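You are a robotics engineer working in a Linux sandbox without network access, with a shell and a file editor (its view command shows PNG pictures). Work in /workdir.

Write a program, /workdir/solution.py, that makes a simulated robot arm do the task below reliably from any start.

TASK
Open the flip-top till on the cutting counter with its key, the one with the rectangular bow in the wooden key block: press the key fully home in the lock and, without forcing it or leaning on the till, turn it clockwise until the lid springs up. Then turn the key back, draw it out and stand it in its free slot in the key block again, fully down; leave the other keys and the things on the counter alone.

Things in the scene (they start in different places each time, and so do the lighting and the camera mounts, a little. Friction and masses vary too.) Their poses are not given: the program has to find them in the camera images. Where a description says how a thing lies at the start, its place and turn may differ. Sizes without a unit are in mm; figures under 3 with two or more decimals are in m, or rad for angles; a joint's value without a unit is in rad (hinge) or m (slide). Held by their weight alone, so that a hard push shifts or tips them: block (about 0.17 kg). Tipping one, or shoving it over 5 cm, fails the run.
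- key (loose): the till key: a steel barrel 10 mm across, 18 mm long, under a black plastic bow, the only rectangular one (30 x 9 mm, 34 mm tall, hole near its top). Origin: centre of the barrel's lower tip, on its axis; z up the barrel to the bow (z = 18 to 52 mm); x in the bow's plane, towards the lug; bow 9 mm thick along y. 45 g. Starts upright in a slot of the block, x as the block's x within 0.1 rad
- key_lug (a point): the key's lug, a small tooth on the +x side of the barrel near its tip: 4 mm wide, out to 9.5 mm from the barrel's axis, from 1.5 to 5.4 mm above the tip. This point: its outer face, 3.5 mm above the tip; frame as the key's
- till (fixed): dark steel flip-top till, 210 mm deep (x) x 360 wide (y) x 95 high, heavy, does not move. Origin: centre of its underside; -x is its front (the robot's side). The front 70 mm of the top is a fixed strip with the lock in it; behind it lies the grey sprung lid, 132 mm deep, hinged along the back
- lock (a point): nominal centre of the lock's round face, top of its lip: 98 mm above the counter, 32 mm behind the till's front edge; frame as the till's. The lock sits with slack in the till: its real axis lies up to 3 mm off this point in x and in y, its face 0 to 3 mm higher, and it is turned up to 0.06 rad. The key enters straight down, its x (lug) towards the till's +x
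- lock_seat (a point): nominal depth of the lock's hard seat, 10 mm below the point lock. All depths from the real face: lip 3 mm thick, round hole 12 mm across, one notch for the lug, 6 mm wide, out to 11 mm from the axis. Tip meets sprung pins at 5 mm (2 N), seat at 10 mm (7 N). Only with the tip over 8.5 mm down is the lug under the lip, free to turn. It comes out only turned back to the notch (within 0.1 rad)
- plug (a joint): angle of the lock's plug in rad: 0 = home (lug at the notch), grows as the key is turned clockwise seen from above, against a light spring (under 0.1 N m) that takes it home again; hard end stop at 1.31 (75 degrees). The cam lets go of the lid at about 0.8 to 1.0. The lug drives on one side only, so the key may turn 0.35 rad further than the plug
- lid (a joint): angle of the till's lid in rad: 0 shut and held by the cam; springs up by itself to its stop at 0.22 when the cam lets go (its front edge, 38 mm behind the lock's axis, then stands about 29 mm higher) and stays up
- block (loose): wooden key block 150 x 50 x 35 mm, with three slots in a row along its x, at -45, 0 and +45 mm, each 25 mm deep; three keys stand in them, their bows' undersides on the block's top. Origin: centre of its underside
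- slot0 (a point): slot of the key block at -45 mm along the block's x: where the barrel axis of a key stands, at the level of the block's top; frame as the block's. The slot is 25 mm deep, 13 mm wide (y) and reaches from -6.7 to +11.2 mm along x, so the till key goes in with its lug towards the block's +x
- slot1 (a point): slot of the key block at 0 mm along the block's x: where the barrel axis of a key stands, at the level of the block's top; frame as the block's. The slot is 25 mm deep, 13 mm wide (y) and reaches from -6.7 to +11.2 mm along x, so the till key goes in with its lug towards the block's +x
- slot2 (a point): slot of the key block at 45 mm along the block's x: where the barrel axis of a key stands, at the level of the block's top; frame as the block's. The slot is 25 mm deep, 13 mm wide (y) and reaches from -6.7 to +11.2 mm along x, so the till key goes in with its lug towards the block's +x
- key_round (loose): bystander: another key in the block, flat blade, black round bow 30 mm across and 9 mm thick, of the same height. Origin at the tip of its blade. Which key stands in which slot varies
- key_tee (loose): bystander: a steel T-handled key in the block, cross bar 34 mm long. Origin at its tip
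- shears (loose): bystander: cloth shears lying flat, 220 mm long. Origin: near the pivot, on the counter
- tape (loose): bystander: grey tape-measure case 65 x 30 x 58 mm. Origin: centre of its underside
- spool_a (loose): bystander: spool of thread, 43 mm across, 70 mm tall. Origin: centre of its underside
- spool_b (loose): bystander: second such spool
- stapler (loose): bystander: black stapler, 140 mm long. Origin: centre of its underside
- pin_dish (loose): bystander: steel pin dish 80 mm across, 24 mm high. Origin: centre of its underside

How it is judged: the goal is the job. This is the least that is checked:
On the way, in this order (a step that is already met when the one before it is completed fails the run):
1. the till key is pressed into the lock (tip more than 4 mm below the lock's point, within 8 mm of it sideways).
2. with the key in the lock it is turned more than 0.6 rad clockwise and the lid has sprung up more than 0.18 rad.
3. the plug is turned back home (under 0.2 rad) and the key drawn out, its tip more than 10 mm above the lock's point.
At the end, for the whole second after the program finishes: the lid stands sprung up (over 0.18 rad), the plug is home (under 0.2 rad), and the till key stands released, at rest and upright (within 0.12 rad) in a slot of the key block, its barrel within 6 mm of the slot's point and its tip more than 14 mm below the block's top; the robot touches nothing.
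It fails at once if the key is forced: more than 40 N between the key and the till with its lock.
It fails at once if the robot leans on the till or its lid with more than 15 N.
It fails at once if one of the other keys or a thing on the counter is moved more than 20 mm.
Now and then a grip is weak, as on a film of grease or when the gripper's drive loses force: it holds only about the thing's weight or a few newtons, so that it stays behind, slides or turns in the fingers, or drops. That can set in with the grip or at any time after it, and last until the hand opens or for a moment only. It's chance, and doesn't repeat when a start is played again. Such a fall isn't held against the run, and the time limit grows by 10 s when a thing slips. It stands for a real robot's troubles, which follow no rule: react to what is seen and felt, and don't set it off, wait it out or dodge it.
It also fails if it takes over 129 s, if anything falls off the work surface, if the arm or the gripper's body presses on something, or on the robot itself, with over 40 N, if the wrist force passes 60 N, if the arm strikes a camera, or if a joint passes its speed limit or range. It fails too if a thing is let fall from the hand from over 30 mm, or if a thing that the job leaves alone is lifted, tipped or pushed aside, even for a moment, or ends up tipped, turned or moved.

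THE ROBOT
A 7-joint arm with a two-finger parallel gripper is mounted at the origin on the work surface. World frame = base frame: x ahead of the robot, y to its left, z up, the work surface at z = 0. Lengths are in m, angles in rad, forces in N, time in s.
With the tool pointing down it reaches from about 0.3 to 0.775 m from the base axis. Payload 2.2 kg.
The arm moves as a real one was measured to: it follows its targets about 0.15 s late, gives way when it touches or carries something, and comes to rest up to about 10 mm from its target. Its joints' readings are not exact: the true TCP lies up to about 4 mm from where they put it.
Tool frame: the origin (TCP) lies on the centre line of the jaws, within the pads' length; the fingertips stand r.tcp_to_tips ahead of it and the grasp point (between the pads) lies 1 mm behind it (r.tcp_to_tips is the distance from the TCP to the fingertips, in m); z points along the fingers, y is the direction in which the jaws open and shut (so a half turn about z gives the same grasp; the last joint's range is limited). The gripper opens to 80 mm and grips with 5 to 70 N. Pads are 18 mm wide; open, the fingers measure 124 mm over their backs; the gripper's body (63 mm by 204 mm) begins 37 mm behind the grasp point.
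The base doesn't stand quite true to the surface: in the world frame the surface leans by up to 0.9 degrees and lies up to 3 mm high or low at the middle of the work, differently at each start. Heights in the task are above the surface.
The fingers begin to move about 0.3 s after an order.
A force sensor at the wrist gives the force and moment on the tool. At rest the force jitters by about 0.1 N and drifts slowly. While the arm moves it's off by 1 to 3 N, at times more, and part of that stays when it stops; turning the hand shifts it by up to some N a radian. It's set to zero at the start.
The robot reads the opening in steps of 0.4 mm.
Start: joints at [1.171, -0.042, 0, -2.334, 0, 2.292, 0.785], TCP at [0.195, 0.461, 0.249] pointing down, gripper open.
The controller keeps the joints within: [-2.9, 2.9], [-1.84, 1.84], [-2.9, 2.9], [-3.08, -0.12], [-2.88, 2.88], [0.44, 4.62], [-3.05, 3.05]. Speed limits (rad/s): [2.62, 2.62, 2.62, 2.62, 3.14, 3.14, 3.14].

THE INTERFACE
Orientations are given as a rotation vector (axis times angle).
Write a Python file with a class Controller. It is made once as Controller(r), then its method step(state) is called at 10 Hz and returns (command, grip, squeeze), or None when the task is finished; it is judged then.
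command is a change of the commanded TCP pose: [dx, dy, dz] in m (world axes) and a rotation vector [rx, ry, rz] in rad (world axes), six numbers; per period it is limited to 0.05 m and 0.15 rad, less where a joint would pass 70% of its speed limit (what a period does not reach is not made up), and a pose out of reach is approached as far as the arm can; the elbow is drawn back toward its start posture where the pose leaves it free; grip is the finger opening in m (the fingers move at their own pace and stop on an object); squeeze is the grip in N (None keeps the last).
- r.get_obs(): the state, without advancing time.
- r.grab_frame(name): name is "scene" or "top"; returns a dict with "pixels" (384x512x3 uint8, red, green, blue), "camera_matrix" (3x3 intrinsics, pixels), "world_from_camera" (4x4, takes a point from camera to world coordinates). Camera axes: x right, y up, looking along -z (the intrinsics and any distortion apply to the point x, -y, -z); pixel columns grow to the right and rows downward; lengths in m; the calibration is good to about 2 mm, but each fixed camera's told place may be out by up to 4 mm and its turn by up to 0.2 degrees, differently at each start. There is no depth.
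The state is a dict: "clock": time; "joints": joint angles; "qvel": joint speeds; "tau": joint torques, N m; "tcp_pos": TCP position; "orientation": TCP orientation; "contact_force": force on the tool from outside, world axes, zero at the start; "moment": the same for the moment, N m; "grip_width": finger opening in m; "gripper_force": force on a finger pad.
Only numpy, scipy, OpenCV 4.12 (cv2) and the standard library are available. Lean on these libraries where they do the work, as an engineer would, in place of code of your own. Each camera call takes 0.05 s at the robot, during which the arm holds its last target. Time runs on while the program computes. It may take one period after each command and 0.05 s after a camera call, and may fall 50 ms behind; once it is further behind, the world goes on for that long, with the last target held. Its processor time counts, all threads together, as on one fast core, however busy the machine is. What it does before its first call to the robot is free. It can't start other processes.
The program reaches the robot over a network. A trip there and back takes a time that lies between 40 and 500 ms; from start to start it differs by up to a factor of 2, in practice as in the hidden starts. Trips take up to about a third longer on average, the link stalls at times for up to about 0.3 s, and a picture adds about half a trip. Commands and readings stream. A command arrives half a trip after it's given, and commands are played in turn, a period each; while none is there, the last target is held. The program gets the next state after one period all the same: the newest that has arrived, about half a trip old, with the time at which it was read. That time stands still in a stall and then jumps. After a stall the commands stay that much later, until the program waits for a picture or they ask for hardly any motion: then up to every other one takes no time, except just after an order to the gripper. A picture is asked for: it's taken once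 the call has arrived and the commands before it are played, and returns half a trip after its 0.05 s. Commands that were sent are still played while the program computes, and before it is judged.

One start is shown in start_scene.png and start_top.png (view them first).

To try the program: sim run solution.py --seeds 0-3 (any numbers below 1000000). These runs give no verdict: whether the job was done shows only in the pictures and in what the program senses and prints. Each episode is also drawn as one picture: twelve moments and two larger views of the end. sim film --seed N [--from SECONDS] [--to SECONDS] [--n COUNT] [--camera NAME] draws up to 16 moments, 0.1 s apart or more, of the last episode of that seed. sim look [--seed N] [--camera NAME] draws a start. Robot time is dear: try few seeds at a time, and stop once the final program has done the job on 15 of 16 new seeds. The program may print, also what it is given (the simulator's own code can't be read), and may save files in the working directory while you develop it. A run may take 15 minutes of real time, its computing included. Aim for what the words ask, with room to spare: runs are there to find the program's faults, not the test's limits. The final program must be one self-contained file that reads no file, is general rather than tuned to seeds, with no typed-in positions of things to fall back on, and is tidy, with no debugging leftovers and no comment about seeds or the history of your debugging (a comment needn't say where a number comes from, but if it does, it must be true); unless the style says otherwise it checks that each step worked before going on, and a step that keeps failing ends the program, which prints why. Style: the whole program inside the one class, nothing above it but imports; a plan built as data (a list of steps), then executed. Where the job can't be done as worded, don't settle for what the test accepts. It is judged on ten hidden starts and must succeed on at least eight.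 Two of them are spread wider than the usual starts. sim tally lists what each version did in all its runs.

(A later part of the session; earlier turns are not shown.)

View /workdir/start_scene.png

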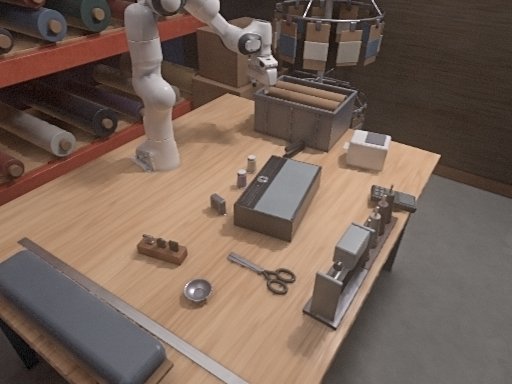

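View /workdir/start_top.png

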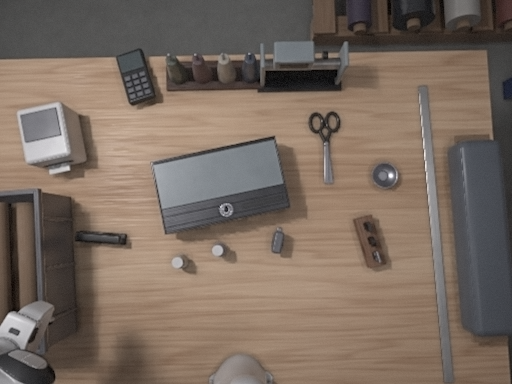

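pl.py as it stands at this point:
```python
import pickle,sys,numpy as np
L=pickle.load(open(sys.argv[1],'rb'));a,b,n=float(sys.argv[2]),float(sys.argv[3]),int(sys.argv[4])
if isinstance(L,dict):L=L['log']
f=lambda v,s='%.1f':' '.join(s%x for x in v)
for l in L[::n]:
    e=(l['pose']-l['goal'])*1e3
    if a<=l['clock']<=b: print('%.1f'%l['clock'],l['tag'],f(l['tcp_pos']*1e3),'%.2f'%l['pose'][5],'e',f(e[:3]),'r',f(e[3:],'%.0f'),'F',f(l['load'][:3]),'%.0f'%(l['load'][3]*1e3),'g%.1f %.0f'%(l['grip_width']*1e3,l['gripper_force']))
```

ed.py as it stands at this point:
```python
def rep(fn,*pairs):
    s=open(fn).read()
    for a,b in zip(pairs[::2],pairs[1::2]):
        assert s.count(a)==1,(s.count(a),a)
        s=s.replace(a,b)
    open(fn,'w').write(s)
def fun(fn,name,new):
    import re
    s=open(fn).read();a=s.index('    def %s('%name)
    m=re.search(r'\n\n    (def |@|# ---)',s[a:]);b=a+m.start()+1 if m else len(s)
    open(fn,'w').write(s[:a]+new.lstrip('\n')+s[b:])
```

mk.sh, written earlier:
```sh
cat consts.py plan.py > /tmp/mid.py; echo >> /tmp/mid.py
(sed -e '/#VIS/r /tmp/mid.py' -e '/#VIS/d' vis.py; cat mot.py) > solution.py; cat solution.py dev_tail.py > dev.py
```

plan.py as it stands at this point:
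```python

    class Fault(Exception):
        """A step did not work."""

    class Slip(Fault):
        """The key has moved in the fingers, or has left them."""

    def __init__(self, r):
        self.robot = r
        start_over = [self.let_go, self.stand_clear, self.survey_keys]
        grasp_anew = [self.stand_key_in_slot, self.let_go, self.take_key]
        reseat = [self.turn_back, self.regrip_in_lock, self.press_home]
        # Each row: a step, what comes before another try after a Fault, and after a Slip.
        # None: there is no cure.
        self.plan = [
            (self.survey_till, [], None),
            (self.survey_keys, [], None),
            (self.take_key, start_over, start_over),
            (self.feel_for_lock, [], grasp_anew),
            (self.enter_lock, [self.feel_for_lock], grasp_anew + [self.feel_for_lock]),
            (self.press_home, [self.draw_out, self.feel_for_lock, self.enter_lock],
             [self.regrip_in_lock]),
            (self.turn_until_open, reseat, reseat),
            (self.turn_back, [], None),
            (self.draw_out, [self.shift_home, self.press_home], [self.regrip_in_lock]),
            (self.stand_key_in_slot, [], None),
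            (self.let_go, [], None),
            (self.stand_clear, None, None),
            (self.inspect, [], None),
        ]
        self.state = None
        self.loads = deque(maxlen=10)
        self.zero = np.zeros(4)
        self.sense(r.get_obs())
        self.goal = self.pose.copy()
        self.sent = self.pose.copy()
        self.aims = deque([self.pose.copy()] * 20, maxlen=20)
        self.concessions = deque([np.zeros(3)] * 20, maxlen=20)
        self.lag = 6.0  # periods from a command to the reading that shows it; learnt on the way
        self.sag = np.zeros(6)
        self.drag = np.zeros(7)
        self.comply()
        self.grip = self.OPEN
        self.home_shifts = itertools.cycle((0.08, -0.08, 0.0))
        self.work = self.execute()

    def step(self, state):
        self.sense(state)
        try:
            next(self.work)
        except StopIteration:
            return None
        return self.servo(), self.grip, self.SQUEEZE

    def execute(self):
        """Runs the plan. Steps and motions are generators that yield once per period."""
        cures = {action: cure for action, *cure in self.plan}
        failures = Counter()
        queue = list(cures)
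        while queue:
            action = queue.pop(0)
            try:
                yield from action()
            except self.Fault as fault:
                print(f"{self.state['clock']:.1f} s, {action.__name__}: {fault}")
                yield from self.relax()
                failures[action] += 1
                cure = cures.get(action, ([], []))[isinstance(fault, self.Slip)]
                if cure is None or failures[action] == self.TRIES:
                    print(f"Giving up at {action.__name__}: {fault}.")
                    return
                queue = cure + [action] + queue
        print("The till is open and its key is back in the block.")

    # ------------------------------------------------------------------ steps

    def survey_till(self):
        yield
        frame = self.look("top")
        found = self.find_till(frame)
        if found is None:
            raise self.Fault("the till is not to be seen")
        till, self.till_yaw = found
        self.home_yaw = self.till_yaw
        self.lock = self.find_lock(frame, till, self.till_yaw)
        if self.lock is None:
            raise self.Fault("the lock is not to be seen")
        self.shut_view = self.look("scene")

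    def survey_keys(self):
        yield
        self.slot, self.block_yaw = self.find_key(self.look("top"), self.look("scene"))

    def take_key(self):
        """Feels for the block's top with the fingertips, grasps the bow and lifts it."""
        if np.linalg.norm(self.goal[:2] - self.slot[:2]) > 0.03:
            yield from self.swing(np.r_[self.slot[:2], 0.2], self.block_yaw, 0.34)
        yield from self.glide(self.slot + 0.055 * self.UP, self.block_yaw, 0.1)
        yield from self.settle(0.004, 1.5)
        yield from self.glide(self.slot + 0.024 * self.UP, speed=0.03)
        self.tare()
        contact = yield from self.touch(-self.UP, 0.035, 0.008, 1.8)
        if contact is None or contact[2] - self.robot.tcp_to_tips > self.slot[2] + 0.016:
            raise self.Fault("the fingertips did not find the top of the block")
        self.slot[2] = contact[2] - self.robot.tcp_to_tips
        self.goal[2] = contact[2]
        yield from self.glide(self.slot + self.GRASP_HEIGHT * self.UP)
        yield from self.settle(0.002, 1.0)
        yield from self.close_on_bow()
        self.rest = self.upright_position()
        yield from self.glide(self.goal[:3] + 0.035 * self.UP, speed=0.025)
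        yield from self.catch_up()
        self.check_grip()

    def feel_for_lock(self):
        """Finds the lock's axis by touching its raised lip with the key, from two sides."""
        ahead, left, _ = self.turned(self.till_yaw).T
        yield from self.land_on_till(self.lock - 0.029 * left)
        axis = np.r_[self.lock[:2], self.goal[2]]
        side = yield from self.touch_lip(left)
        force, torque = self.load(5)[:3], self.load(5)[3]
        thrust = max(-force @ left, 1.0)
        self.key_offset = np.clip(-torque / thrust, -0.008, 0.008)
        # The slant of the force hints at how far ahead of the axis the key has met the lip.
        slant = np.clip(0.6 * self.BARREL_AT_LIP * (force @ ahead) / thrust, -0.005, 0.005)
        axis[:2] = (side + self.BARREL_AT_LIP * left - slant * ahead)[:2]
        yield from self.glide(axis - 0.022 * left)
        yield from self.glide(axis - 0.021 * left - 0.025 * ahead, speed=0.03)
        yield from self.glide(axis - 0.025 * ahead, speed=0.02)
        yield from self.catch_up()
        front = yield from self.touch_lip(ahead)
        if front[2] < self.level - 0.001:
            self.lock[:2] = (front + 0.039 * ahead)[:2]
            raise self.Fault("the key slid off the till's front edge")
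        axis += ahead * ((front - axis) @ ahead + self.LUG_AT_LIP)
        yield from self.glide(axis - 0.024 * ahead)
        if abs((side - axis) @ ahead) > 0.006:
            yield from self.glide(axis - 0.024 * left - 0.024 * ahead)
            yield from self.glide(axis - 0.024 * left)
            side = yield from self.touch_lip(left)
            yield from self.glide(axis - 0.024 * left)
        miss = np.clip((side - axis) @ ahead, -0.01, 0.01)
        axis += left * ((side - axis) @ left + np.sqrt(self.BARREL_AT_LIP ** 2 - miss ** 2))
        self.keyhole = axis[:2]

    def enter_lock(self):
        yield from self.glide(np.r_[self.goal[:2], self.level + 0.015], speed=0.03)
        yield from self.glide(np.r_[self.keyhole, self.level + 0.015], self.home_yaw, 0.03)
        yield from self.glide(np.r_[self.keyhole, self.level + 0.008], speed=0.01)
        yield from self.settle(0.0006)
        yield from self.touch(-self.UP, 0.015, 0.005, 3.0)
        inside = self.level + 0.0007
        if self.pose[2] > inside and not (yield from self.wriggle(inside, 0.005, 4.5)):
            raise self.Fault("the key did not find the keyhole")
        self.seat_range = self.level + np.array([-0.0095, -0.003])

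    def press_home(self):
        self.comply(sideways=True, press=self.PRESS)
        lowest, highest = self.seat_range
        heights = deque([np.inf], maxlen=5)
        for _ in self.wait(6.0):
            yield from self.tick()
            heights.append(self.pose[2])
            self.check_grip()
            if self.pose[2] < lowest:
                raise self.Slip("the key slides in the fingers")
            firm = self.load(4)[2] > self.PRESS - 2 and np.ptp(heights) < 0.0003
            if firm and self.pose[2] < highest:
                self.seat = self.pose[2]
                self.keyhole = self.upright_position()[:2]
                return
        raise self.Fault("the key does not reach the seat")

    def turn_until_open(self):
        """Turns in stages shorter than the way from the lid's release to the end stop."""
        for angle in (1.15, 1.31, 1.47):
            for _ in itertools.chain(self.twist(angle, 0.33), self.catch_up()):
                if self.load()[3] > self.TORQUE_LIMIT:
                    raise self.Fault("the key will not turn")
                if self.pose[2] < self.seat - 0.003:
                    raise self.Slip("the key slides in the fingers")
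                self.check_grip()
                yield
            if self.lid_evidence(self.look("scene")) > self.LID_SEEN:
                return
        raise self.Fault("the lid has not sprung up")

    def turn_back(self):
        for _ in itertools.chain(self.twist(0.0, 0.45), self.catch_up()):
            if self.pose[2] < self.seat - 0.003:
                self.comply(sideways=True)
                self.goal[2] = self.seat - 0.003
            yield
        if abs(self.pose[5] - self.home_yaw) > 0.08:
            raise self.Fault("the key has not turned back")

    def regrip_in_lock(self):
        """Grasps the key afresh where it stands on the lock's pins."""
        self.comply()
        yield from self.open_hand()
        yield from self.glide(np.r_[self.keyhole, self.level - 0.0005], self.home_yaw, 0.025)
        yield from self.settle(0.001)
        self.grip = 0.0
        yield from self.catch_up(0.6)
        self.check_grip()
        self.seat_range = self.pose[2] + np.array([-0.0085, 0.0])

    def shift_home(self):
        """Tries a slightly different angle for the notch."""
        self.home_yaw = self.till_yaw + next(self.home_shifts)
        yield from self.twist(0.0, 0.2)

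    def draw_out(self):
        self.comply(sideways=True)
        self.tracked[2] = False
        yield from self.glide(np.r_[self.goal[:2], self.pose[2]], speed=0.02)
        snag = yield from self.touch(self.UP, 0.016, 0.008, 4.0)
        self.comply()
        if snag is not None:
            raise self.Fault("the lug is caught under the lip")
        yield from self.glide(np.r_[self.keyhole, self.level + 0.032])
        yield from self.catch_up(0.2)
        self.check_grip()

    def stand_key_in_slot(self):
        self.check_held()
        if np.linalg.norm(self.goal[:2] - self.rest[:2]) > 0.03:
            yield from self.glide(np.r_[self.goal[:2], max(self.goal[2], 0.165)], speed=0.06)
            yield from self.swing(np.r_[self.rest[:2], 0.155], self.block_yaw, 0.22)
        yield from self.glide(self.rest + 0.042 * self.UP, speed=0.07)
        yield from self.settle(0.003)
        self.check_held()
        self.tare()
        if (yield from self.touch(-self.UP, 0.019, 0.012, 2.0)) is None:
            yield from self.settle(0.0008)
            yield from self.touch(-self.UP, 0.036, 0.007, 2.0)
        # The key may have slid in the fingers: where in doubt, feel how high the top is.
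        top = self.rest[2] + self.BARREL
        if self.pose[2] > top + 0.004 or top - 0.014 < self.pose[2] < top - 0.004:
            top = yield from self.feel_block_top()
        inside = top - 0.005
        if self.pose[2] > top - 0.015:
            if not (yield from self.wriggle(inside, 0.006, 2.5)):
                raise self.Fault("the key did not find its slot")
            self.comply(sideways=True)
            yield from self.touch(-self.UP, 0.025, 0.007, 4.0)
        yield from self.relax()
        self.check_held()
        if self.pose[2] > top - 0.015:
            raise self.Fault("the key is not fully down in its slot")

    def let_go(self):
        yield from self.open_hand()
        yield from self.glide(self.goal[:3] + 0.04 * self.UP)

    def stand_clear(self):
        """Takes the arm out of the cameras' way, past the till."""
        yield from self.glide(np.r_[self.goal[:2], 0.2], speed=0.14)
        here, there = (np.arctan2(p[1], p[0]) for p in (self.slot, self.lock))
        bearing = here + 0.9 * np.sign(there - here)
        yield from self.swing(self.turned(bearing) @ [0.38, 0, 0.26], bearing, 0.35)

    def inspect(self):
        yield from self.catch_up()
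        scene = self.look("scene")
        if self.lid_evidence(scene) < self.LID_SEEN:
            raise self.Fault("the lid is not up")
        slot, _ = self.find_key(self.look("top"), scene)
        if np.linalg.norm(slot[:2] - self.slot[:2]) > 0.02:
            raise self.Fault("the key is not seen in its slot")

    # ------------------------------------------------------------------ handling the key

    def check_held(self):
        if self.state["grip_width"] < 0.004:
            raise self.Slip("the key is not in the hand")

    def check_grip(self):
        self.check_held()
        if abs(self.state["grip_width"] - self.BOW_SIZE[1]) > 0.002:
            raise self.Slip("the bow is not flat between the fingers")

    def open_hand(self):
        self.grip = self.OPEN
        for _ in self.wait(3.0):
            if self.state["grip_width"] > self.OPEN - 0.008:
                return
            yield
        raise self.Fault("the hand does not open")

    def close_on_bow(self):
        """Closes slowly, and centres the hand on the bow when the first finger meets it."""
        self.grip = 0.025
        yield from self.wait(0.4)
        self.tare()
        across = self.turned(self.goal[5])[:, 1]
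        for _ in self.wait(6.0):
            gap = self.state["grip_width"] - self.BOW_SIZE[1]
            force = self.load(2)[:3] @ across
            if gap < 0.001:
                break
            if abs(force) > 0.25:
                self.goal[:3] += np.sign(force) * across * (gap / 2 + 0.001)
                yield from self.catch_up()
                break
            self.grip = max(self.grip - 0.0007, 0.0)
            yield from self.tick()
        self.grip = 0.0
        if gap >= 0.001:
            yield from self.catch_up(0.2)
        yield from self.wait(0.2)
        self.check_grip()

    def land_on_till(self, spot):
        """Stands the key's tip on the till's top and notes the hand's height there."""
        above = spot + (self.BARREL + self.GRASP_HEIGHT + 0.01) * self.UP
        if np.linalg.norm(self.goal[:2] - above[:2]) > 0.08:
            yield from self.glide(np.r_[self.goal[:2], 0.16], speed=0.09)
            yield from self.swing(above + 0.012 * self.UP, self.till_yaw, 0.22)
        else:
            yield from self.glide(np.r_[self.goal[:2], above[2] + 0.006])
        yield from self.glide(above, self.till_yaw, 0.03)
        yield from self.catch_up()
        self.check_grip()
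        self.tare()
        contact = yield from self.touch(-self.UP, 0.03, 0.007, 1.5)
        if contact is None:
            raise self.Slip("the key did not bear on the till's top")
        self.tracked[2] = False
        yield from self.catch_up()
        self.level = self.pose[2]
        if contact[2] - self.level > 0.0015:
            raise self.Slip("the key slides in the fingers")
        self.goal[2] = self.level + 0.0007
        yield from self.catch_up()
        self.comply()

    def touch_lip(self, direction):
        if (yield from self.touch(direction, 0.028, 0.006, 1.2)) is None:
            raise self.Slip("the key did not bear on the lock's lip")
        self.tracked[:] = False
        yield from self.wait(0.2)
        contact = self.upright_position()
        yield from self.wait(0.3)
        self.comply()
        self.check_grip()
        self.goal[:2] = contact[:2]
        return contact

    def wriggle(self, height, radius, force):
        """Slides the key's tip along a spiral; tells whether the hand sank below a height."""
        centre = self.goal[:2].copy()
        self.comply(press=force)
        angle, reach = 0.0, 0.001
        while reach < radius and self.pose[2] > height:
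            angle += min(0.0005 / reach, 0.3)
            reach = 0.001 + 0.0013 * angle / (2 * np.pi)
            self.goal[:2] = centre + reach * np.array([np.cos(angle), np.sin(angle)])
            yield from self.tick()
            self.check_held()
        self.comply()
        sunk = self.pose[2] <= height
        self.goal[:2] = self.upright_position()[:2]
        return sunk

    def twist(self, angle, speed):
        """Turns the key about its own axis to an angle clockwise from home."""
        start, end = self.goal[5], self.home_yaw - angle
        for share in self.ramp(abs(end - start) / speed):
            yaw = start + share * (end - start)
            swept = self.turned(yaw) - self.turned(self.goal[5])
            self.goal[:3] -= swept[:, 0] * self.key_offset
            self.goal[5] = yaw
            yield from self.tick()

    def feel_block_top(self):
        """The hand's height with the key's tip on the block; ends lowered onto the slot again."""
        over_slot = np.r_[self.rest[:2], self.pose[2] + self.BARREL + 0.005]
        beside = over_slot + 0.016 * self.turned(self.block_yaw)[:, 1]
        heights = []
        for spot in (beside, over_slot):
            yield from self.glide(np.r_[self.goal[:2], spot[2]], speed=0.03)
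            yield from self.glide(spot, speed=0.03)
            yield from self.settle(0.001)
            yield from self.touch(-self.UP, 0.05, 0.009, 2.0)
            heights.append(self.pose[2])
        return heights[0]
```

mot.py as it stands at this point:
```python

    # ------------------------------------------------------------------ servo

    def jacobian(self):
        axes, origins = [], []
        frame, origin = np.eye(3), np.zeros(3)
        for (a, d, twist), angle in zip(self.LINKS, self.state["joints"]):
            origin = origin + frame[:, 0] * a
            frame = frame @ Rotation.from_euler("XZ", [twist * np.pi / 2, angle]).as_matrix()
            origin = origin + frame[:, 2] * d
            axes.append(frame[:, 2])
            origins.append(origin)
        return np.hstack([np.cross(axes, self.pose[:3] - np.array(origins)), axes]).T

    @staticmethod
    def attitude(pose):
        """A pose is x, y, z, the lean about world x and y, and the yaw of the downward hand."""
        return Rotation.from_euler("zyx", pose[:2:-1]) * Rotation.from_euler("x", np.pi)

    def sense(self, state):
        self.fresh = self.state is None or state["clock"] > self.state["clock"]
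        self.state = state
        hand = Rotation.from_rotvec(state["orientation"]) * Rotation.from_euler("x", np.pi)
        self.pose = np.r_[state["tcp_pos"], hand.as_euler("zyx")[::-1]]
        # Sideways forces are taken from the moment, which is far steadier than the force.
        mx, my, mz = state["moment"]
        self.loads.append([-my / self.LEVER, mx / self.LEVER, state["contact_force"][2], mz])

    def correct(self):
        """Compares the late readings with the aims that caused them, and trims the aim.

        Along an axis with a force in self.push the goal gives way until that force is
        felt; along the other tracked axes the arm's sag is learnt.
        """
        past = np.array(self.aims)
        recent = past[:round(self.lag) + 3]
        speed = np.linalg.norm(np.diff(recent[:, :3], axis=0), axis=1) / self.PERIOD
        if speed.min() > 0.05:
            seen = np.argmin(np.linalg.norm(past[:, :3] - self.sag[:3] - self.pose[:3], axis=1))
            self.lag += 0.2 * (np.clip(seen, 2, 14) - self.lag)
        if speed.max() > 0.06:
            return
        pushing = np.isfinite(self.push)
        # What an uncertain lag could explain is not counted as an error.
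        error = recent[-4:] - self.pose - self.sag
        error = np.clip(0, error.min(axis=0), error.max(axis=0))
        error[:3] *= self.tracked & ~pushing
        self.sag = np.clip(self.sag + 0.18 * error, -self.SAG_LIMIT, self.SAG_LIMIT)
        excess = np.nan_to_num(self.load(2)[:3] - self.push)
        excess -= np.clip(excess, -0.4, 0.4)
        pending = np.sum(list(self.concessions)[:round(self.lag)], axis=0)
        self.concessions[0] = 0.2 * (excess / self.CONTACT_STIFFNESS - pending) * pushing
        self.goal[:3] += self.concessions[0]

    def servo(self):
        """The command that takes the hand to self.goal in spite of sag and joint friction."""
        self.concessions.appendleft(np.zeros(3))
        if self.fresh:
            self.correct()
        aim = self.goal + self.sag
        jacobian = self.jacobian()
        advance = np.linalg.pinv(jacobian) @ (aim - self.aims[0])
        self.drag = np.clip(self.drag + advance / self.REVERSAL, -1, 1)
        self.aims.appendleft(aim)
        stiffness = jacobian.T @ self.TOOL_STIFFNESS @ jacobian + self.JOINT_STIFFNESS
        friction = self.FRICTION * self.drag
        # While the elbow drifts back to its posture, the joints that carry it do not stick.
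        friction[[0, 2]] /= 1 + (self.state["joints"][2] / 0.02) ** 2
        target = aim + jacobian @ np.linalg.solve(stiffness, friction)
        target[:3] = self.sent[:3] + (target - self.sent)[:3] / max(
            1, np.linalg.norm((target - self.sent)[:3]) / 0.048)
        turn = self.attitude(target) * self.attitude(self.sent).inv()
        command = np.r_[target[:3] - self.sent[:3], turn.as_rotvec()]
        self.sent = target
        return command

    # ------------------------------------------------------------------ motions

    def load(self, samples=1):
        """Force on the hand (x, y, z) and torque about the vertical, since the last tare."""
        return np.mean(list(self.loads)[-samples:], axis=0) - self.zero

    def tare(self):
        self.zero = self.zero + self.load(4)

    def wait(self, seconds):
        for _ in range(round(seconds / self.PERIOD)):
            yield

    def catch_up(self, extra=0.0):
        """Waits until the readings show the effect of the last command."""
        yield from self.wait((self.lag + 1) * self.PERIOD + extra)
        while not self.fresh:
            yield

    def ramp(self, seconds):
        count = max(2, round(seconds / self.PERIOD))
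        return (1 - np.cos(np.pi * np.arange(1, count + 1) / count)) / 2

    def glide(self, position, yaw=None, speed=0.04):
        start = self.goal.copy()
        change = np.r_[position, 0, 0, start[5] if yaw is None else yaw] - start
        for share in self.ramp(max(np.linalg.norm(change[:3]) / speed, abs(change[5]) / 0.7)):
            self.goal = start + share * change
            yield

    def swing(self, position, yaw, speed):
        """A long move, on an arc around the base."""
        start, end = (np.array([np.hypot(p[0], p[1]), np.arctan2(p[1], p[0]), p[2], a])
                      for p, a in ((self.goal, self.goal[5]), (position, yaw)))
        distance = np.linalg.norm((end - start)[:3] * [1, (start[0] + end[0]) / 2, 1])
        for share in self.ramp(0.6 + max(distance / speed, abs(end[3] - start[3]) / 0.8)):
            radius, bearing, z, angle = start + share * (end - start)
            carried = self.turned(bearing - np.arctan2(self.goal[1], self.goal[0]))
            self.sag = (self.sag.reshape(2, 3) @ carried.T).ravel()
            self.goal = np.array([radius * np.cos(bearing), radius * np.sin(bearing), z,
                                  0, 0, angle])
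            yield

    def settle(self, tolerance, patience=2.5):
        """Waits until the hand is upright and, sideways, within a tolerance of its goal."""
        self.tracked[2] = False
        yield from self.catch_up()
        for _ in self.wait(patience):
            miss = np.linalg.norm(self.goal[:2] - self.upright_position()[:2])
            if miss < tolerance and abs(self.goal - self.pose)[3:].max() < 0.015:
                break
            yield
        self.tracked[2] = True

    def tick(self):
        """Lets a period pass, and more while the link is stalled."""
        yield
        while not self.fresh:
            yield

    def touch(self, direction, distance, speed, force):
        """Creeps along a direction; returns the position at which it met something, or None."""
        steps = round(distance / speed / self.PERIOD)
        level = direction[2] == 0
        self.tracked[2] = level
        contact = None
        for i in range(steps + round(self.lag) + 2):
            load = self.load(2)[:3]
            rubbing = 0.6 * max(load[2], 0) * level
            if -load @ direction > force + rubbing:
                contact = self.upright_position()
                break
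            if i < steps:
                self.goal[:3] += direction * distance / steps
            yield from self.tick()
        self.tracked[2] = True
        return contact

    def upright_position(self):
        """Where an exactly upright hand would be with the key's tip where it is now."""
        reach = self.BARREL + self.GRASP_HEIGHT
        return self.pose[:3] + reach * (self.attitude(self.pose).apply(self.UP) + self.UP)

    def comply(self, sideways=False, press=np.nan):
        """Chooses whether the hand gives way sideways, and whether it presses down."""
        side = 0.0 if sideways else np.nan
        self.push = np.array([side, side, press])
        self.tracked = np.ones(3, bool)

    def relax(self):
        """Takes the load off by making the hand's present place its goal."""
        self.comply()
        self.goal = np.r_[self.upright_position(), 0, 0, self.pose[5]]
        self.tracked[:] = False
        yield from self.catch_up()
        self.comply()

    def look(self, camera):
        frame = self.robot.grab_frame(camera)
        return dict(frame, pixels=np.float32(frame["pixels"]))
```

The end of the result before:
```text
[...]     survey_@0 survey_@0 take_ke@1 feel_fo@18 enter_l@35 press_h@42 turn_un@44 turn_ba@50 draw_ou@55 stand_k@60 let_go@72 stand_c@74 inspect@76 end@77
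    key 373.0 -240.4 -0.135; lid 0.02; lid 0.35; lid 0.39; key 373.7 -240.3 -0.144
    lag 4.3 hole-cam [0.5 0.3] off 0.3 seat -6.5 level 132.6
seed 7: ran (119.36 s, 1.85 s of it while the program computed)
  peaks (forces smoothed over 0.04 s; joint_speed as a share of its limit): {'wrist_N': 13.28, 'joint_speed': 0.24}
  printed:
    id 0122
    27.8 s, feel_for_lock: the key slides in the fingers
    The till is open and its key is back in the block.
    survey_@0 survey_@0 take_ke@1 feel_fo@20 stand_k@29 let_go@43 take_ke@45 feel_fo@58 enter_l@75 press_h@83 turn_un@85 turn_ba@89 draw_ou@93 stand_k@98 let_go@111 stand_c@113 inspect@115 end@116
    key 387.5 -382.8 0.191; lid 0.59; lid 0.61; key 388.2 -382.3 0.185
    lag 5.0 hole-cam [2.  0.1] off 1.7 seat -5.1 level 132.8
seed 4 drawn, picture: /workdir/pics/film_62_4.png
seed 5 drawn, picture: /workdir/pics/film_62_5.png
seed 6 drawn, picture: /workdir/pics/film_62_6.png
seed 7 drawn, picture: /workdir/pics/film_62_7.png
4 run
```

```bash
cd /workdir; python3 pl.py logs/r0122.pkl 12 44 4; sim tally | tail -4
```

View /workdir/pics/film_62_7.png

```text
12.2 take_ke 387.3 -382.8 49.4 0.20 e -0.2 0.0 7.1 r 1 0 8 F 0.0 0.0 -0.2 -2 g32.1 0
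12.6 take_ke 387.3 -382.8 47.2 0.19 e -0.1 0.0 8.1 r 1 0 3 F 0.0 0.0 -0.7 -7 g32.1 0
13.0 take_ke 387.4 -382.8 43.5 0.18 e -0.1 0.0 7.6 r 0 1 -7 F 0.0 0.1 -0.0 -3 g32.1 0
13.4 take_ke 387.5 -382.9 41.3 0.18 e -0.0 -0.0 -7.0 r -0 1 -8 F -0.7 0.9 2.5 7 g32.1 1
13.8 take_ke 387.5 -382.8 41.3 0.19 e 0.0 0.0 -7.1 r -0 0 -2 F -0.8 1.3 4.7 2 g32.1 2
14.2 take_ke 389.5 -384.7 46.3 0.20 e 2.1 -1.9 -2.1 r -8 -5 6 F 0.0 -0.0 0.6 2 g32.1 0
14.6 take_ke 389.8 -385.2 49.4 0.20 e 2.4 -2.4 1.0 r -10 -5 8 F -0.0 0.0 -0.1 5 g32.1 0
15.0 take_ke 389.5 -385.0 49.2 0.19 e 2.0 -2.2 0.8 r -8 -4 3 F 0.0 0.0 -0.3 -3 g29.9 0
15.4 take_ke 388.2 -384.0 48.2 0.18 e 0.8 -1.2 -0.1 r -2 -2 -8 F -0.0 -0.0 -0.3 2 g24.6 0
15.8 take_ke 388.0 -383.7 48.0 0.18 e 0.6 -0.9 -0.3 r 0 -3 -12 F -0.0 -0.0 -0.3 -6 g21.5 0
16.2 take_ke 388.3 -383.1 47.9 0.18 e 0.8 -0.2 -0.4 r 1 -3 -10 F 0.0 -0.0 -0.3 -0 g18.9 0
16.6 take_ke 388.2 -382.9 47.8 0.19 e 0.7 -0.0 -0.5 r -0 0 -1 F 0.0 -0.0 -0.1 4 g16.3 0
17.0 take_ke 388.1 -382.9 47.9 0.20 e 0.6 -0.0 -0.4 r -3 2 6 F 0.1 -0.1 0.0 -3 g13.6 0
17.4 take_ke 387.6 -383.2 48.1 0.20 e 0.2 -0.3 -0.3 r -3 3 6 F 0.1 -0.1 -0.3 2 g10.6 0
17.8 take_ke 387.3 -383.5 48.3 0.20 e -0.2 -0.7 -0.5 r -2 2 4 F 0.2 -0.2 -0.5 -6 g8.7 40
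18.2 take_ke 387.0 -383.6 48.3 0.19 e -0.5 -0.7 -10.0 r -1 1 3 F 0.1 -0.3 -0.2 -7 g8.7 28
18.6 take_ke 387.0 -383.5 48.4 0.19 e -0.5 -0.7 -25.0 r -0 0 3 F 0.0 -0.3 -0.9 2 g8.7 28
19.0 take_ke 387.8 -383.6 57.8 0.19 e 0.3 -0.8 -25.1 r 1 -1 2 F 0.0 -0.0 -1.1 2 g8.7 28
19.4 take_ke 388.0 -383.4 74.0 0.19 e 0.5 -0.5 -9.4 r 2 -1 -3 F 0.0 -0.0 -0.9 1 g8.7 28
19.8 feel_fo 387.5 -382.5 83.4 0.19 e 0.1 0.3 -2.2 r 3 -1 -3 F 0.0 -0.1 -0.7 -3 g8.7 28
20.2 feel_fo 386.9 -381.7 83.5 0.19 e -0.6 1.2 -44.9 r 4 -0 -2 F 0.0 -0.1 -0.4 -2 g8.7 28
20.6 feel_fo 387.2 -382.0 85.3 0.19 e -0.3 0.9 -74.7 r 2 -1 -1 F -0.0 -0.0 -1.7 -3 g8.7 28
21.0 feel_fo 389.5 -383.3 129.1 0.19 e -15.1 -18.9 -30.6 r 0 -7 18 F 0.0 -0.1 -0.1 5 g8.7 28
21.4 feel_fo 388.1 -381.0 163.1 0.19 e -59.5 -71.8 4.2 r 5 -6 68 F -0.1 -0.1 -0.2 1 g8.7 28
21.8 feel_fo 404.6 -360.1 161.3 0.18 e -91.1 -138.3 3.5 r 11 -4 124 F -0.1 -0.3 0.2 -3 g8.7 28
22.2 feel_fo 446.1 -305.8 160.7 0.14 e -82.9 -187.0 4.2 r 11 -0 162 F 0.0 -0.2 0.2 3 g8.7 28
22.6 feel_fo 496.0 -213.2 160.2 0.08 e -44.8 -187.5 4.9 r 8 4 161 F 0.2 -0.1 -0.0 -3 g8.7 28
23.0 feel_fo 526.9 -110.9 159.4 -0.00 e -13.0 -144.7 4.8 r 6 8 127 F 0.2 -0.0 -3.1 -5 g8.7 28
23.4 feel_fo 536.7 -23.4 158.6 -0.07 e -2.0 -71.2 5.9 r 2 11 70 F 0.2 0.1 -1.4 -0 g8.7 28
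23.8 feel_fo 535.7 30.6 157.9 -0.11 e -3.0 -17.3 15.4 r 0 10 25 F 0.1 0.2 -0.6 -11 g8.7 28
24.2 feel_fo 533.7 47.6 155.1 -0.13 e -5.0 -0.2 12.6 r -1 12 3 F 0.1 -0.0 0.4 -6 g8.7 28
24.6 feel_fo 534.3 46.9 140.5 -0.14 e -4.4 -1.0 -1.3 r -0 14 1 F 0.0 0.0 0.1 0 g8.7 28
25.0 feel_fo 537.2 46.1 142.3 -0.14 e -1.5 -1.7 3.3 r -5 6 1 F -0.0 0.0 -0.4 2 g8.7 28
25.4 feel_fo 538.3 46.7 142.5 -0.13 e -0.4 -1.1 6.3 r -8 2 3 F -0.1 0.1 -0.1 1 g8.7 28
25.8 feel_fo 538.6 46.4 139.0 -0.13 e -0.1 -1.4 5.5 r -10 1 4 F -0.1 0.1 -0.8 4 g8.7 28
26.2 feel_fo 538.6 46.7 136.1 -0.14 e -0.1 -1.1 5.5 r -6 2 -5 F -0.1 0.1 -0.7 -2 g8.7 28
26.6 feel_fo 538.6 47.3 133.6 -0.15 e -0.1 -0.5 5.8 r -3 2 -9 F -0.1 0.0 -0.4 3 g8.7 28
27.0 feel_fo 538.9 47.7 132.5 -0.15 e 0.2 -0.2 6.7 r -2 -0 -10 F -0.5 -0.2 1.9 7 g8.7 28
27.4 feel_fo 539.4 47.6 131.2 -0.14 e 0.7 -0.2 5.5 r -4 -4 -4 F -0.2 -0.2 2.4 2 g8.7 28
27.8 feel_fo 539.5 47.6 129.0 -0.14 e -0.1 0.1 -0.0 r -4 -4 0 F -0.1 -0.2 2.6 -4 g8.7 28
28.2 feel_fo 539.5 47.5 129.0 -0.14 e -0.1 0.0 -0.0 r -0 -3 -3 F -0.0 -0.3 2.5 3 g8.7 28
28.6 stand_k 540.7 47.5 130.0 -0.14 e 1.1 0.0 -1.5 r 1 -6 -4 F -0.1 0.0 -1.1 3 g8.7 28
29.0 stand_k 541.4 47.6 130.5 -0.14 e 1.8 0.1 -32.1 r 1 -7 -2 F -0.2 0.0 -0.7 -1 g8.7 28
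29.4 stand_k 542.2 47.6 131.7 -0.14 e 1.4 14.2 -33.0 r 1 -7 -11 F -0.2 0.0 -0.5 -5 g8.7 28
29.8 stand_k 544.5 47.6 162.8 -0.14 e 2.9 73.9 -0.6 r -1 -9 -53 F -0.2 0.0 0.0 3 g8.7 28
30.2 stand_k 542.8 33.3 165.9 -0.13 e 13.2 152.8 4.4 r -5 -2 -112 F -0.1 0.3 -0.7 6 g8.7 28
30.6 stand_k 541.6 -22.7 164.4 -0.10 e 45.6 199.9 5.3 r -5 2 -158 F -0.0 0.2 -1.2 3 g8.7 28
31.0 stand_k 528.6 -118.2 164.1 -0.04 e 81.1 191.7 7.1 r -2 2 -168 F 0.0 0.1 -2.2 7 g8.7 28
31.4 stand_k 496.6 -214.7 163.8 0.03 e 92.2 150.4 8.3 r 1 1 -149 F -0.1 -0.0 1.1 8 g8.7 28
31.8 stand_k 441.7 -311.2 162.6 0.11 e 54.5 72.4 7.6 r 3 -2 -84 F -0.2 -0.1 -1.4 3 g8.7 28
32.2 stand_k 404.8 -358.1 161.2 0.16 e 17.6 25.4 33.0 r 4 -3 -35 F -0.2 -0.2 -1.7 6 g8.7 28
32.6 stand_k 384.1 -380.3 160.1 0.19 e -3.2 3.3 67.9 r 3 -4 -6 F -0.3 -0.1 0.0 6 g8.7 28
33.0 stand_k 385.1 -379.2 126.9 0.19 e -2.2 4.3 36.7 r 3 6 -0 F -0.1 -0.0 -0.1 5 g8.7 28
33.4 stand_k 384.1 -379.0 90.0 0.19 e -3.1 4.5 -0.2 r -1 8 1 F -0.1 0.0 -1.2 5 g8.7 28
33.8 stand_k 385.6 -380.0 88.9 0.19 e -1.6 3.5 -1.3 r -0 2 -0 F -0.1 -0.0 -0.0 9 g8.7 28
34.2 stand_k 386.2 -379.9 89.0 0.19 e -1.1 3.6 -1.3 r 3 -1 -2 F -0.3 0.1 -0.3 13 g8.7 28
34.6 stand_k 389.2 -383.5 90.8 0.19 e 2.0 0.0 5.2 r 1 -9 -4 F -0.1 -0.0 0.0 -9 g8.7 28
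35.0 stand_k 390.2 -384.1 90.5 0.19 e 3.0 -0.5 9.7 r 2 -12 -5 F -0.0 -0.1 0.0 -1 g8.7 28
35.4 stand_k 388.3 -382.9 85.6 0.19 e 1.1 0.7 9.6 r 6 -3 2 F 0.0 -0.1 -0.0 -1 g8.7 28
35.8 stand_k 386.9 -382.4 81.3 0.20 e -0.4 1.1 10.0 r 8 3 7 F 0.1 -0.1 -0.2 2 g8.7 28
36.2 stand_k 386.7 -382.7 77.2 0.20 e -0.5 0.8 5.9 r 6 3 9 F 0.1 -0.0 0.3 1 g8.7 28
36.6 stand_k 386.7 -383.4 71.9 0.20 e -0.6 0.2 0.7 r 4 1 8 F 0.0 -0.0 -0.0 1 g8.7 28
37.0 stand_k 387.2 -383.8 71.7 0.20 e -0.0 -0.2 0.4 r 4 -1 5 F -0.0 -0.0 0.0 -9 g8.7 28
37.4 stand_k 387.4 -383.8 71.7 0.19 e 0.1 -0.3 0.4 r 2 -0 3 F 0.0 -0.0 0.1 2 g8.7 28
37.8 stand_k 387.5 -384.0 71.8 0.20 e 0.2 -0.4 2.6 r 1 0 4 F 0.1 -0.0 -0.0 -3 g8.7 28
38.2 stand_k 387.6 -384.1 71.8 0.19 e 0.4 -0.5 5.5 r -1 -0 3 F 0.0 -0.0 0.1 -12 g8.7 28
38.6 stand_k 387.2 -383.5 69.6 0.19 e -0.1 0.0 6.1 r 1 1 0 F 0.0 -0.0 -0.2 -10 g8.7 28
39.0 stand_k 387.0 -383.3 66.9 0.19 e -0.2 0.2 6.3 r 2 -0 -2 F 0.0 -0.0 0.1 -2 g8.7 28
39.4 stand_k 386.9 -383.1 64.3 0.19 e -0.4 0.4 6.4 r 2 -1 -3 F 0.0 -0.0 0.1 -2 g8.7 28
39.8 stand_k 387.1 -383.4 62.0 0.19 e -0.2 0.2 7.0 r 1 -2 -1 F 0.0 -0.2 0.1 -1 g8.7 28
40.2 stand_k 387.2 -383.4 58.6 0.19 e -0.1 0.2 6.4 r -1 0 3 F 0.1 -0.1 0.2 -2 g8.7 28
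40.6 stand_k 387.2 -383.4 55.8 0.20 e -0.1 0.2 6.5 r -1 1 4 F 0.0 -0.1 0.0 -6 g8.7 28
41.0 stand_k 386.9 -383.6 52.9 0.19 e -0.4 -0.0 6.4 r -0 1 1 F 0.0 -0.0 0.0 -4 g8.7 28
41.4 stand_k 386.9 -383.7 50.1 0.19 e -0.4 -0.2 6.4 r 0 -0 -4 F 0.2 0.0 0.3 -3 g8.7 28
41.8 stand_k 386.9 -383.8 47.4 0.19 e -0.3 -0.2 6.5 r 1 -1 -5 F 0.1 -0.0 -0.2 -4 g8.7 28
42.2 stand_k 387.1 -383.7 44.8 0.19 e -0.1 -0.1 6.7 r 1 -1 -5 F -0.1 0.1 1.1 -4 g8.7 28
42.6 stand_k 387.4 -383.9 44.6 0.19 e -0.0 -0.0 -0.1 r 0 -2 0 F -0.5 0.2 3.3 -3 g8.7 28
43.0 stand_k 387.8 -383.8 42.1 0.19 e 0.4 0.1 -2.5 r -1 -3 2 F -0.1 0.1 3.1 -11 g8.7 28
43.4 let_go 388.8 -384.6 43.4 0.19 e 1.4 -0.8 -1.3 r -4 -5 1 F 0.0 -0.0 -0.1 -7 g8.7 28
43.8 let_go 389.5 -385.3 45.1 0.19 e 2.1 -1.4 0.5 r -6 -8 -0 F -0.0 0.0 -0.1 -4 g8.7 28
version 6, cap.py: 32 runs, on seeds 16-47; peak wrist force 0 N, highest fall 0 mm, largest shift of a thing to be left alone 0 mm
version 7, dev.py: 4 runs, on seeds 0-3; peak wrist force 12 N, highest fall 0 mm, largest shift of a thing to be left alone 2 mm
version 8, dev.py: 4 runs, on seeds 4-7; peak wrist force 14 N, highest fall 1 mm, largest shift of a thing to be left alone 2 mm
The program as it stands hasn't run.
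```

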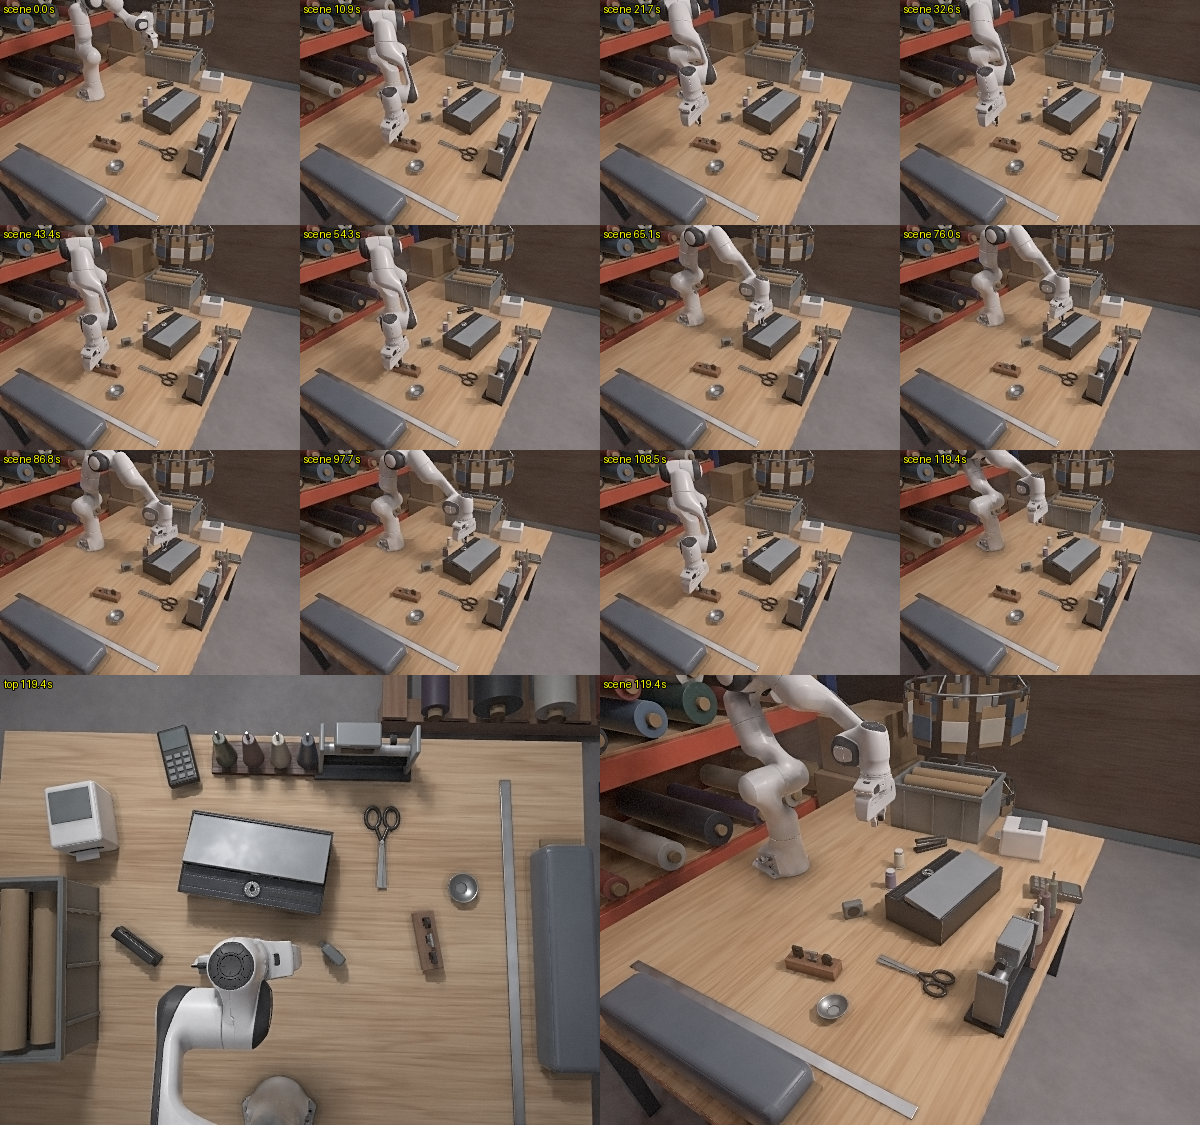

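```bash
cd /workdir; python3 - <<'E'
from ed import *
s=open('plan.py').read()
a=s.index('    class Slip');b=s.index('        self.state = None')
s=s[:a]+'''    class Slip(Fault):
        """The grip is weak, or the key has moved in the fingers."""

    class Loss(Fault):
        """The key is not in the hand."""

    def __init__(self, r):
        self.robot = r
        fault, slip, loss = self.Fault, self.Slip, self.Loss
        look_again = [self.let_go, self.stand_clear, self.survey_keys]
        regrasp = [self.stand_key_in_slot, self.open_hand, self.grasp_key]
        reseat = [self.turn_back, self.regrip_in_lock, self.press_home]
        # Each step, and for each kind of trouble the steps that come before another try.
        # Trouble that is not listed ends the program.
        self.plan = [
            (self.survey_till, {fault: []}),
            (self.survey_keys, {fault: []}),
            (self.feel_for_block, {fault: look_again}),
            (self.grasp_key, {slip: [self.open_hand], loss: look_again + [self.feel_for_block]}),
            (self.lift_key, {slip: regrasp,
                             loss: look_again + [self.feel_for_block, self.grasp_key]}),
            (self.feel_for_lock, {fault: [], slip: regrasp + [self.lift_key]}),
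            (self.enter_lock, {fault: [self.feel_for_lock],
                               slip: regrasp + [self.lift_key, self.feel_for_lock]}),
            (self.press_home, {fault: [self.draw_out, self.feel_for_lock, self.enter_lock],
                               slip: [self.regrip_in_lock]}),
            (self.turn_until_open, {fault: reseat, slip: reseat}),
            (self.turn_back, {fault: []}),
            (self.draw_out, {fault: [self.press_home, self.shift_home],
                             slip: [self.regrip_in_lock], loss: [self.regrip_in_lock]}),
            (self.stand_key_in_slot, {fault: []}),
            (self.let_go, {fault: []}),
            (self.inspect, {fault: []}),
        ]
'''+s[b:]
open('plan.py','w').write(s)
rep('plan.py','''        self.zero = np.zeros(4)
''','''        self.pad_forces = deque(maxlen=3)
        self.zero = np.zeros(4)
''','''        self.home_shifts''' + " = itertools",'''        self.squeeze = self.SQUEEZE
        self.home_shifts = itertools''',
'''        return self.servo(), self.grip, self.SQUEEZE''','''        if self.grip_is_weak():
            self.squeeze = self.HARD_SQUEEZE
        return self.servo(), self.grip, self.squeeze''')
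fun('plan.py','execute','''
    def execute(self):
        """Runs the plan. Steps and motions are generators that yield once per period."""
        cures = dict(self.plan)
        failures = Counter()
        queue = list(cures)
        while queue:
            action = queue.pop(0)
            try:
                yield from action()
            except self.Fault as trouble:
                print(f"{self.state['clock']:.1f} s, {action.__name__}: {trouble}")
                yield from self.relax()
                failures[action] += 1
                cure = cures.get(action, {}).get(type(trouble))
                if cure is None or failures[action] == self.TRIES:
                    print(f"Giving up at {action.__name__}: {trouble}.")
                    if isinstance(trouble, self.Loss):
                        yield from self.glide(self.goal[:3] + 0.04 * self.UP)
                    return
                queue = cure + [action] + queue
''')
fun('plan.py','take_key','''
    def feel_for_block(self):
        """Lowers the open fingers astride the bow until their tips meet the block's top."""
        yield from self.swing(np.r_[self.slot[:2], 0.2], self.block_yaw, 0.34)
        yield from self.glide(self.slot + 0.055 * self.UP, speed=0.1)
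        yield from self.settle(0.004, 1.5)
        self.tare()
        yield from self.glide(self.slot + 0.021 * self.UP, speed=0.03)
        contact = yield from self.touch(-self.UP, 0.032, 0.008, 1.8)
        if contact is None or contact[2] - self.robot.tcp_to_tips > self.slot[2] + 0.016:
            raise self.Fault("the fingertips did not find the top of the block")
        self.slot[2] = contact[2] - self.robot.tcp_to_tips
        self.goal[2] = contact[2]

    def grasp_key(self):
        """Closes slowly, and centres the hand on the bow when the first finger meets it."""
        self.grip = 0.026
        yield from self.glide(np.r_[self.goal[:2], self.slot[2] + self.GRASP_HEIGHT])
        yield from self.settle(0.002, 1.0)
        self.tare()
        across = self.turned(self.goal[5])[:, 1]
        for _ in self.wait(6.0):
            gap = self.state["grip_width"] - self.BOW_SIZE[1]
            force = self.load(2)[:3] @ across
            if gap < 0.001:
                break
            if abs(force) > 0.25:
                self.goal[:3] += np.sign(force) * across * (gap / 2 + 0.001)
                yield from self.catch_up()
                break
            self.grip = max(self.grip - 0.0007, 0.0)
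            yield from self.tick()
        yield from self.close_hand()
        self.rest = self.upright_position()
        self.rest_yaw = self.goal[5]

    def lift_key(self):
        yield from self.glide(self.goal[:3] + 0.035 * self.UP, speed=0.025)
        yield from self.catch_up()
        self.check_grip()
'''.replace("        self.rest_yaw = self.goal[5]\n",""))
fun('plan.py','close_on_bow','''
    def close_hand(self):
        self.grip = 0.0
        for _ in self.wait(2.5):
            if min(self.pad_forces) > 0.9 * self.squeeze:
                break
            yield
        self.check_grip()
''')
fun('plan.py','check_held','''
    def grip_is_weak(self):
        shut = self.grip == 0.0 and self.state["grip_width"] < self.BOW_SIZE[1] + 0.001
        return shut and 0 < min(self.pad_forces) and max(self.pad_forces) < 0.85 * self.squeeze

    def check_held(self):
        if self.state["grip_width"] < 0.004:
            raise self.Loss("the key is not in the hand")
''')
fun('plan.py','inspect','''
    def inspect(self):
        if self.state["clock"] > self.LAST_INSPECTION:
            print("The lid was seen up and the key felt home; there is no time for a last look.")
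            return
        yield from self.stand_clear()
        scene = self.look("scene")
        if self.lid_evidence(scene) < self.LID_SEEN:
            raise self.Fault("the lid is not up")
        slot, _ = self.find_key(self.look("top"), scene)
        if np.linalg.norm(slot[:2] - self.slot[:2]) > 0.02:
            raise self.Fault("the key is not seen in its slot")
        print("The till is open and its key is back in the block.")
''')
rep('plan.py','''            raise self.Slip("the bow is not flat between the fingers")
''','''            raise self.Slip("the bow is not flat between the fingers")
        if self.grip_is_weak():
            raise self.Slip("the grip has lost force")
''','''        self.grip = self.OPEN
        for _''','''        self.grip, self.squeeze = self.OPEN, self.SQUEEZE
        for _''','''        self.grip = 0.0
        yield from self.catch_up(0.6)
        self.check_grip()
''','''        yield from self.close_hand()
''','''    def draw_out(self):
''','''    def draw_out(self):
        self.check_grip()
''','''        yield from self.catch_up(0.2)
        self.check_grip()
''','''        yield from self.catch_up(0.2)
        self.check_held()
''','''            yield from self.touch(-self.UP, 0.036, 0.007, 2.0)
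''','''            yield from self.touch(-self.UP, 0.036, 0.007, 1.6)
        self.check_held()
''','''        yield from self.relax()
        self.check_held()
''','''        yield from self.relax()
''','''[0.38, 0, 0.26], bearing, 0.35)
''','''[0.38, 0, 0.26], bearing, 0.35)
        yield from self.wait(0.3)
''','''        yield from self.glide(self.slot + 0.021 * self.UP, speed=0.03)
''','''        yield from self.touch(-self.UP, 0.034, 0.03, 4.0)
''','''        yield from self.settle(0.0006)
''','''        yield from self.settle(0.0006)
        self.check_grip()
''','''    def touch_lip(self, direction):
''','''    def touch_lip(self, direction):
        self.check_grip()
''')
rep('mot.py','''        # Sideways forces''','''        self.pad_forces.append(state["gripper_force"])
        # Sideways forces''','        self.pad_forces.append(state["gripper_force"])','        if self.fresh:\n            self.pad_forces.append(state["gripper_force"])')
rep('consts.py','    PRESS =','    HARD_SQUEEZE = 70.0\n    PRESS =','    TRIES = 3\n','    TRIES = 3\n    LAST_INSPECTION = 118.0  # s; later than this a last look would not fit in the time allowed\n')
E
sh mk.sh
cat dev.py - > t1.py <<'E'
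_D=Controller
class Controller(_D):
    # staged troubles, to exercise the recoveries
    n=0;m=0
    def enter_lock(s):
        s.keyhole=s.keyhole+[.0015,-.0015];yield from _D.enter_lock(s)
    def check_grip(s):
        if s.name()=='turn_until_open' and s.pose[5]<s.home_yaw-.5 and not s.n:
            s.n=1;raise s.Slip('staged')
        _D.check_grip(s)
    def stand_key_in_slot(s):
        if not s.m: s.m=1;s.rest=s.rest+[-.002,.003,0]
        yield from _D.stand_key_in_slot(s)
E
cat dev.py - > t2.py <<'E'
_D=Controller
class Controller(_D):
    def __init__(s,r):
        _D.__init__(s,r);s.plan=[(s.survey_till,{}),(s.test,{})]
    def test(s):
        s.home_yaw=-.5;s.key_offset=0
        yield from s.swing(np.array([.46,.26,.17]),-.5,.2);yield from s.settle(.001)
        for a in(1.15,1.31,1.47,0):
            yield from s.twist(a,.33);yield from s.catch_up();print(a,s.state['joints'].round(2),((s.pose-s.goal)*1e3).round(1))
E
sim run t1.py --seeds 8; sim run t2.py --seeds 9
```

```text
undefined set() unused set()
seed 8: ran (63.88 s, 0.98 s of it while the program computed)
  peaks (forces smoothed over 0.04 s; joint_speed as a share of its limit): {'wrist_N': 12.46, 'joint_speed': 0.22}
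  printed:
    id 7907
    55.7 s, turn_until_open: staged
    58.3 s, turn_back: the key has not turned back
    59.9 s, turn_back: the key has not turned back
    61.5 s, turn_back: the key has not turned back
    Giving up at turn_back: the key has not turned back.
    survey_@0 survey_@0 feel_fo@1 grasp_k@12 lift_ke@15 feel_fo@16 enter_l@40 press_h@51 turn_un@54 turn_ba@56 end@62
    key 415.7 -297.4 -0.075; WRIG enter 4.6s [-2.7  0. ]
    lag 6.0 hole-cam [6.8 3. ] off -3.2 seat -6.3 level 129.5
seed 8 drawn, picture: /workdir/pics/film_63_8.png
1 run
seed 9: ran (18.42 s, 0.16 s of it while the program computed)
  peaks (forces smoothed over 0.04 s; joint_speed as a share of its limit): {'wrist_N': 0.69, 'joint_speed': 0.47}
  printed:
    id 1613
    1.15 [ 0.64  0.18 -0.13 -2.29  0.04  2.47  2.93] [ 0.2  0.3 -0.   2.1  0.5 -7.7]
    1.31 [ 0.89  0.18 -0.38 -2.3   0.08  2.47  3.03] [ -0.2  -3.6   2.4 -11.  -10.8  17.9]
    1.47 [ 1.35  0.27 -0.83 -2.28  0.32  2.43  3.04] [-1.7  0.5 -3.1 -3.  12.2  9.4]
    0 [ 0.73  0.18 -0.22 -2.29  0.06  2.46  1.77] [ -0.5   0.1  -0.6  -3.1   2.7 -10.8]
    survey_@0 test@0 end@17
seed 9 drawn, picture: /workdir/pics/film_64_9.png
1 run
```

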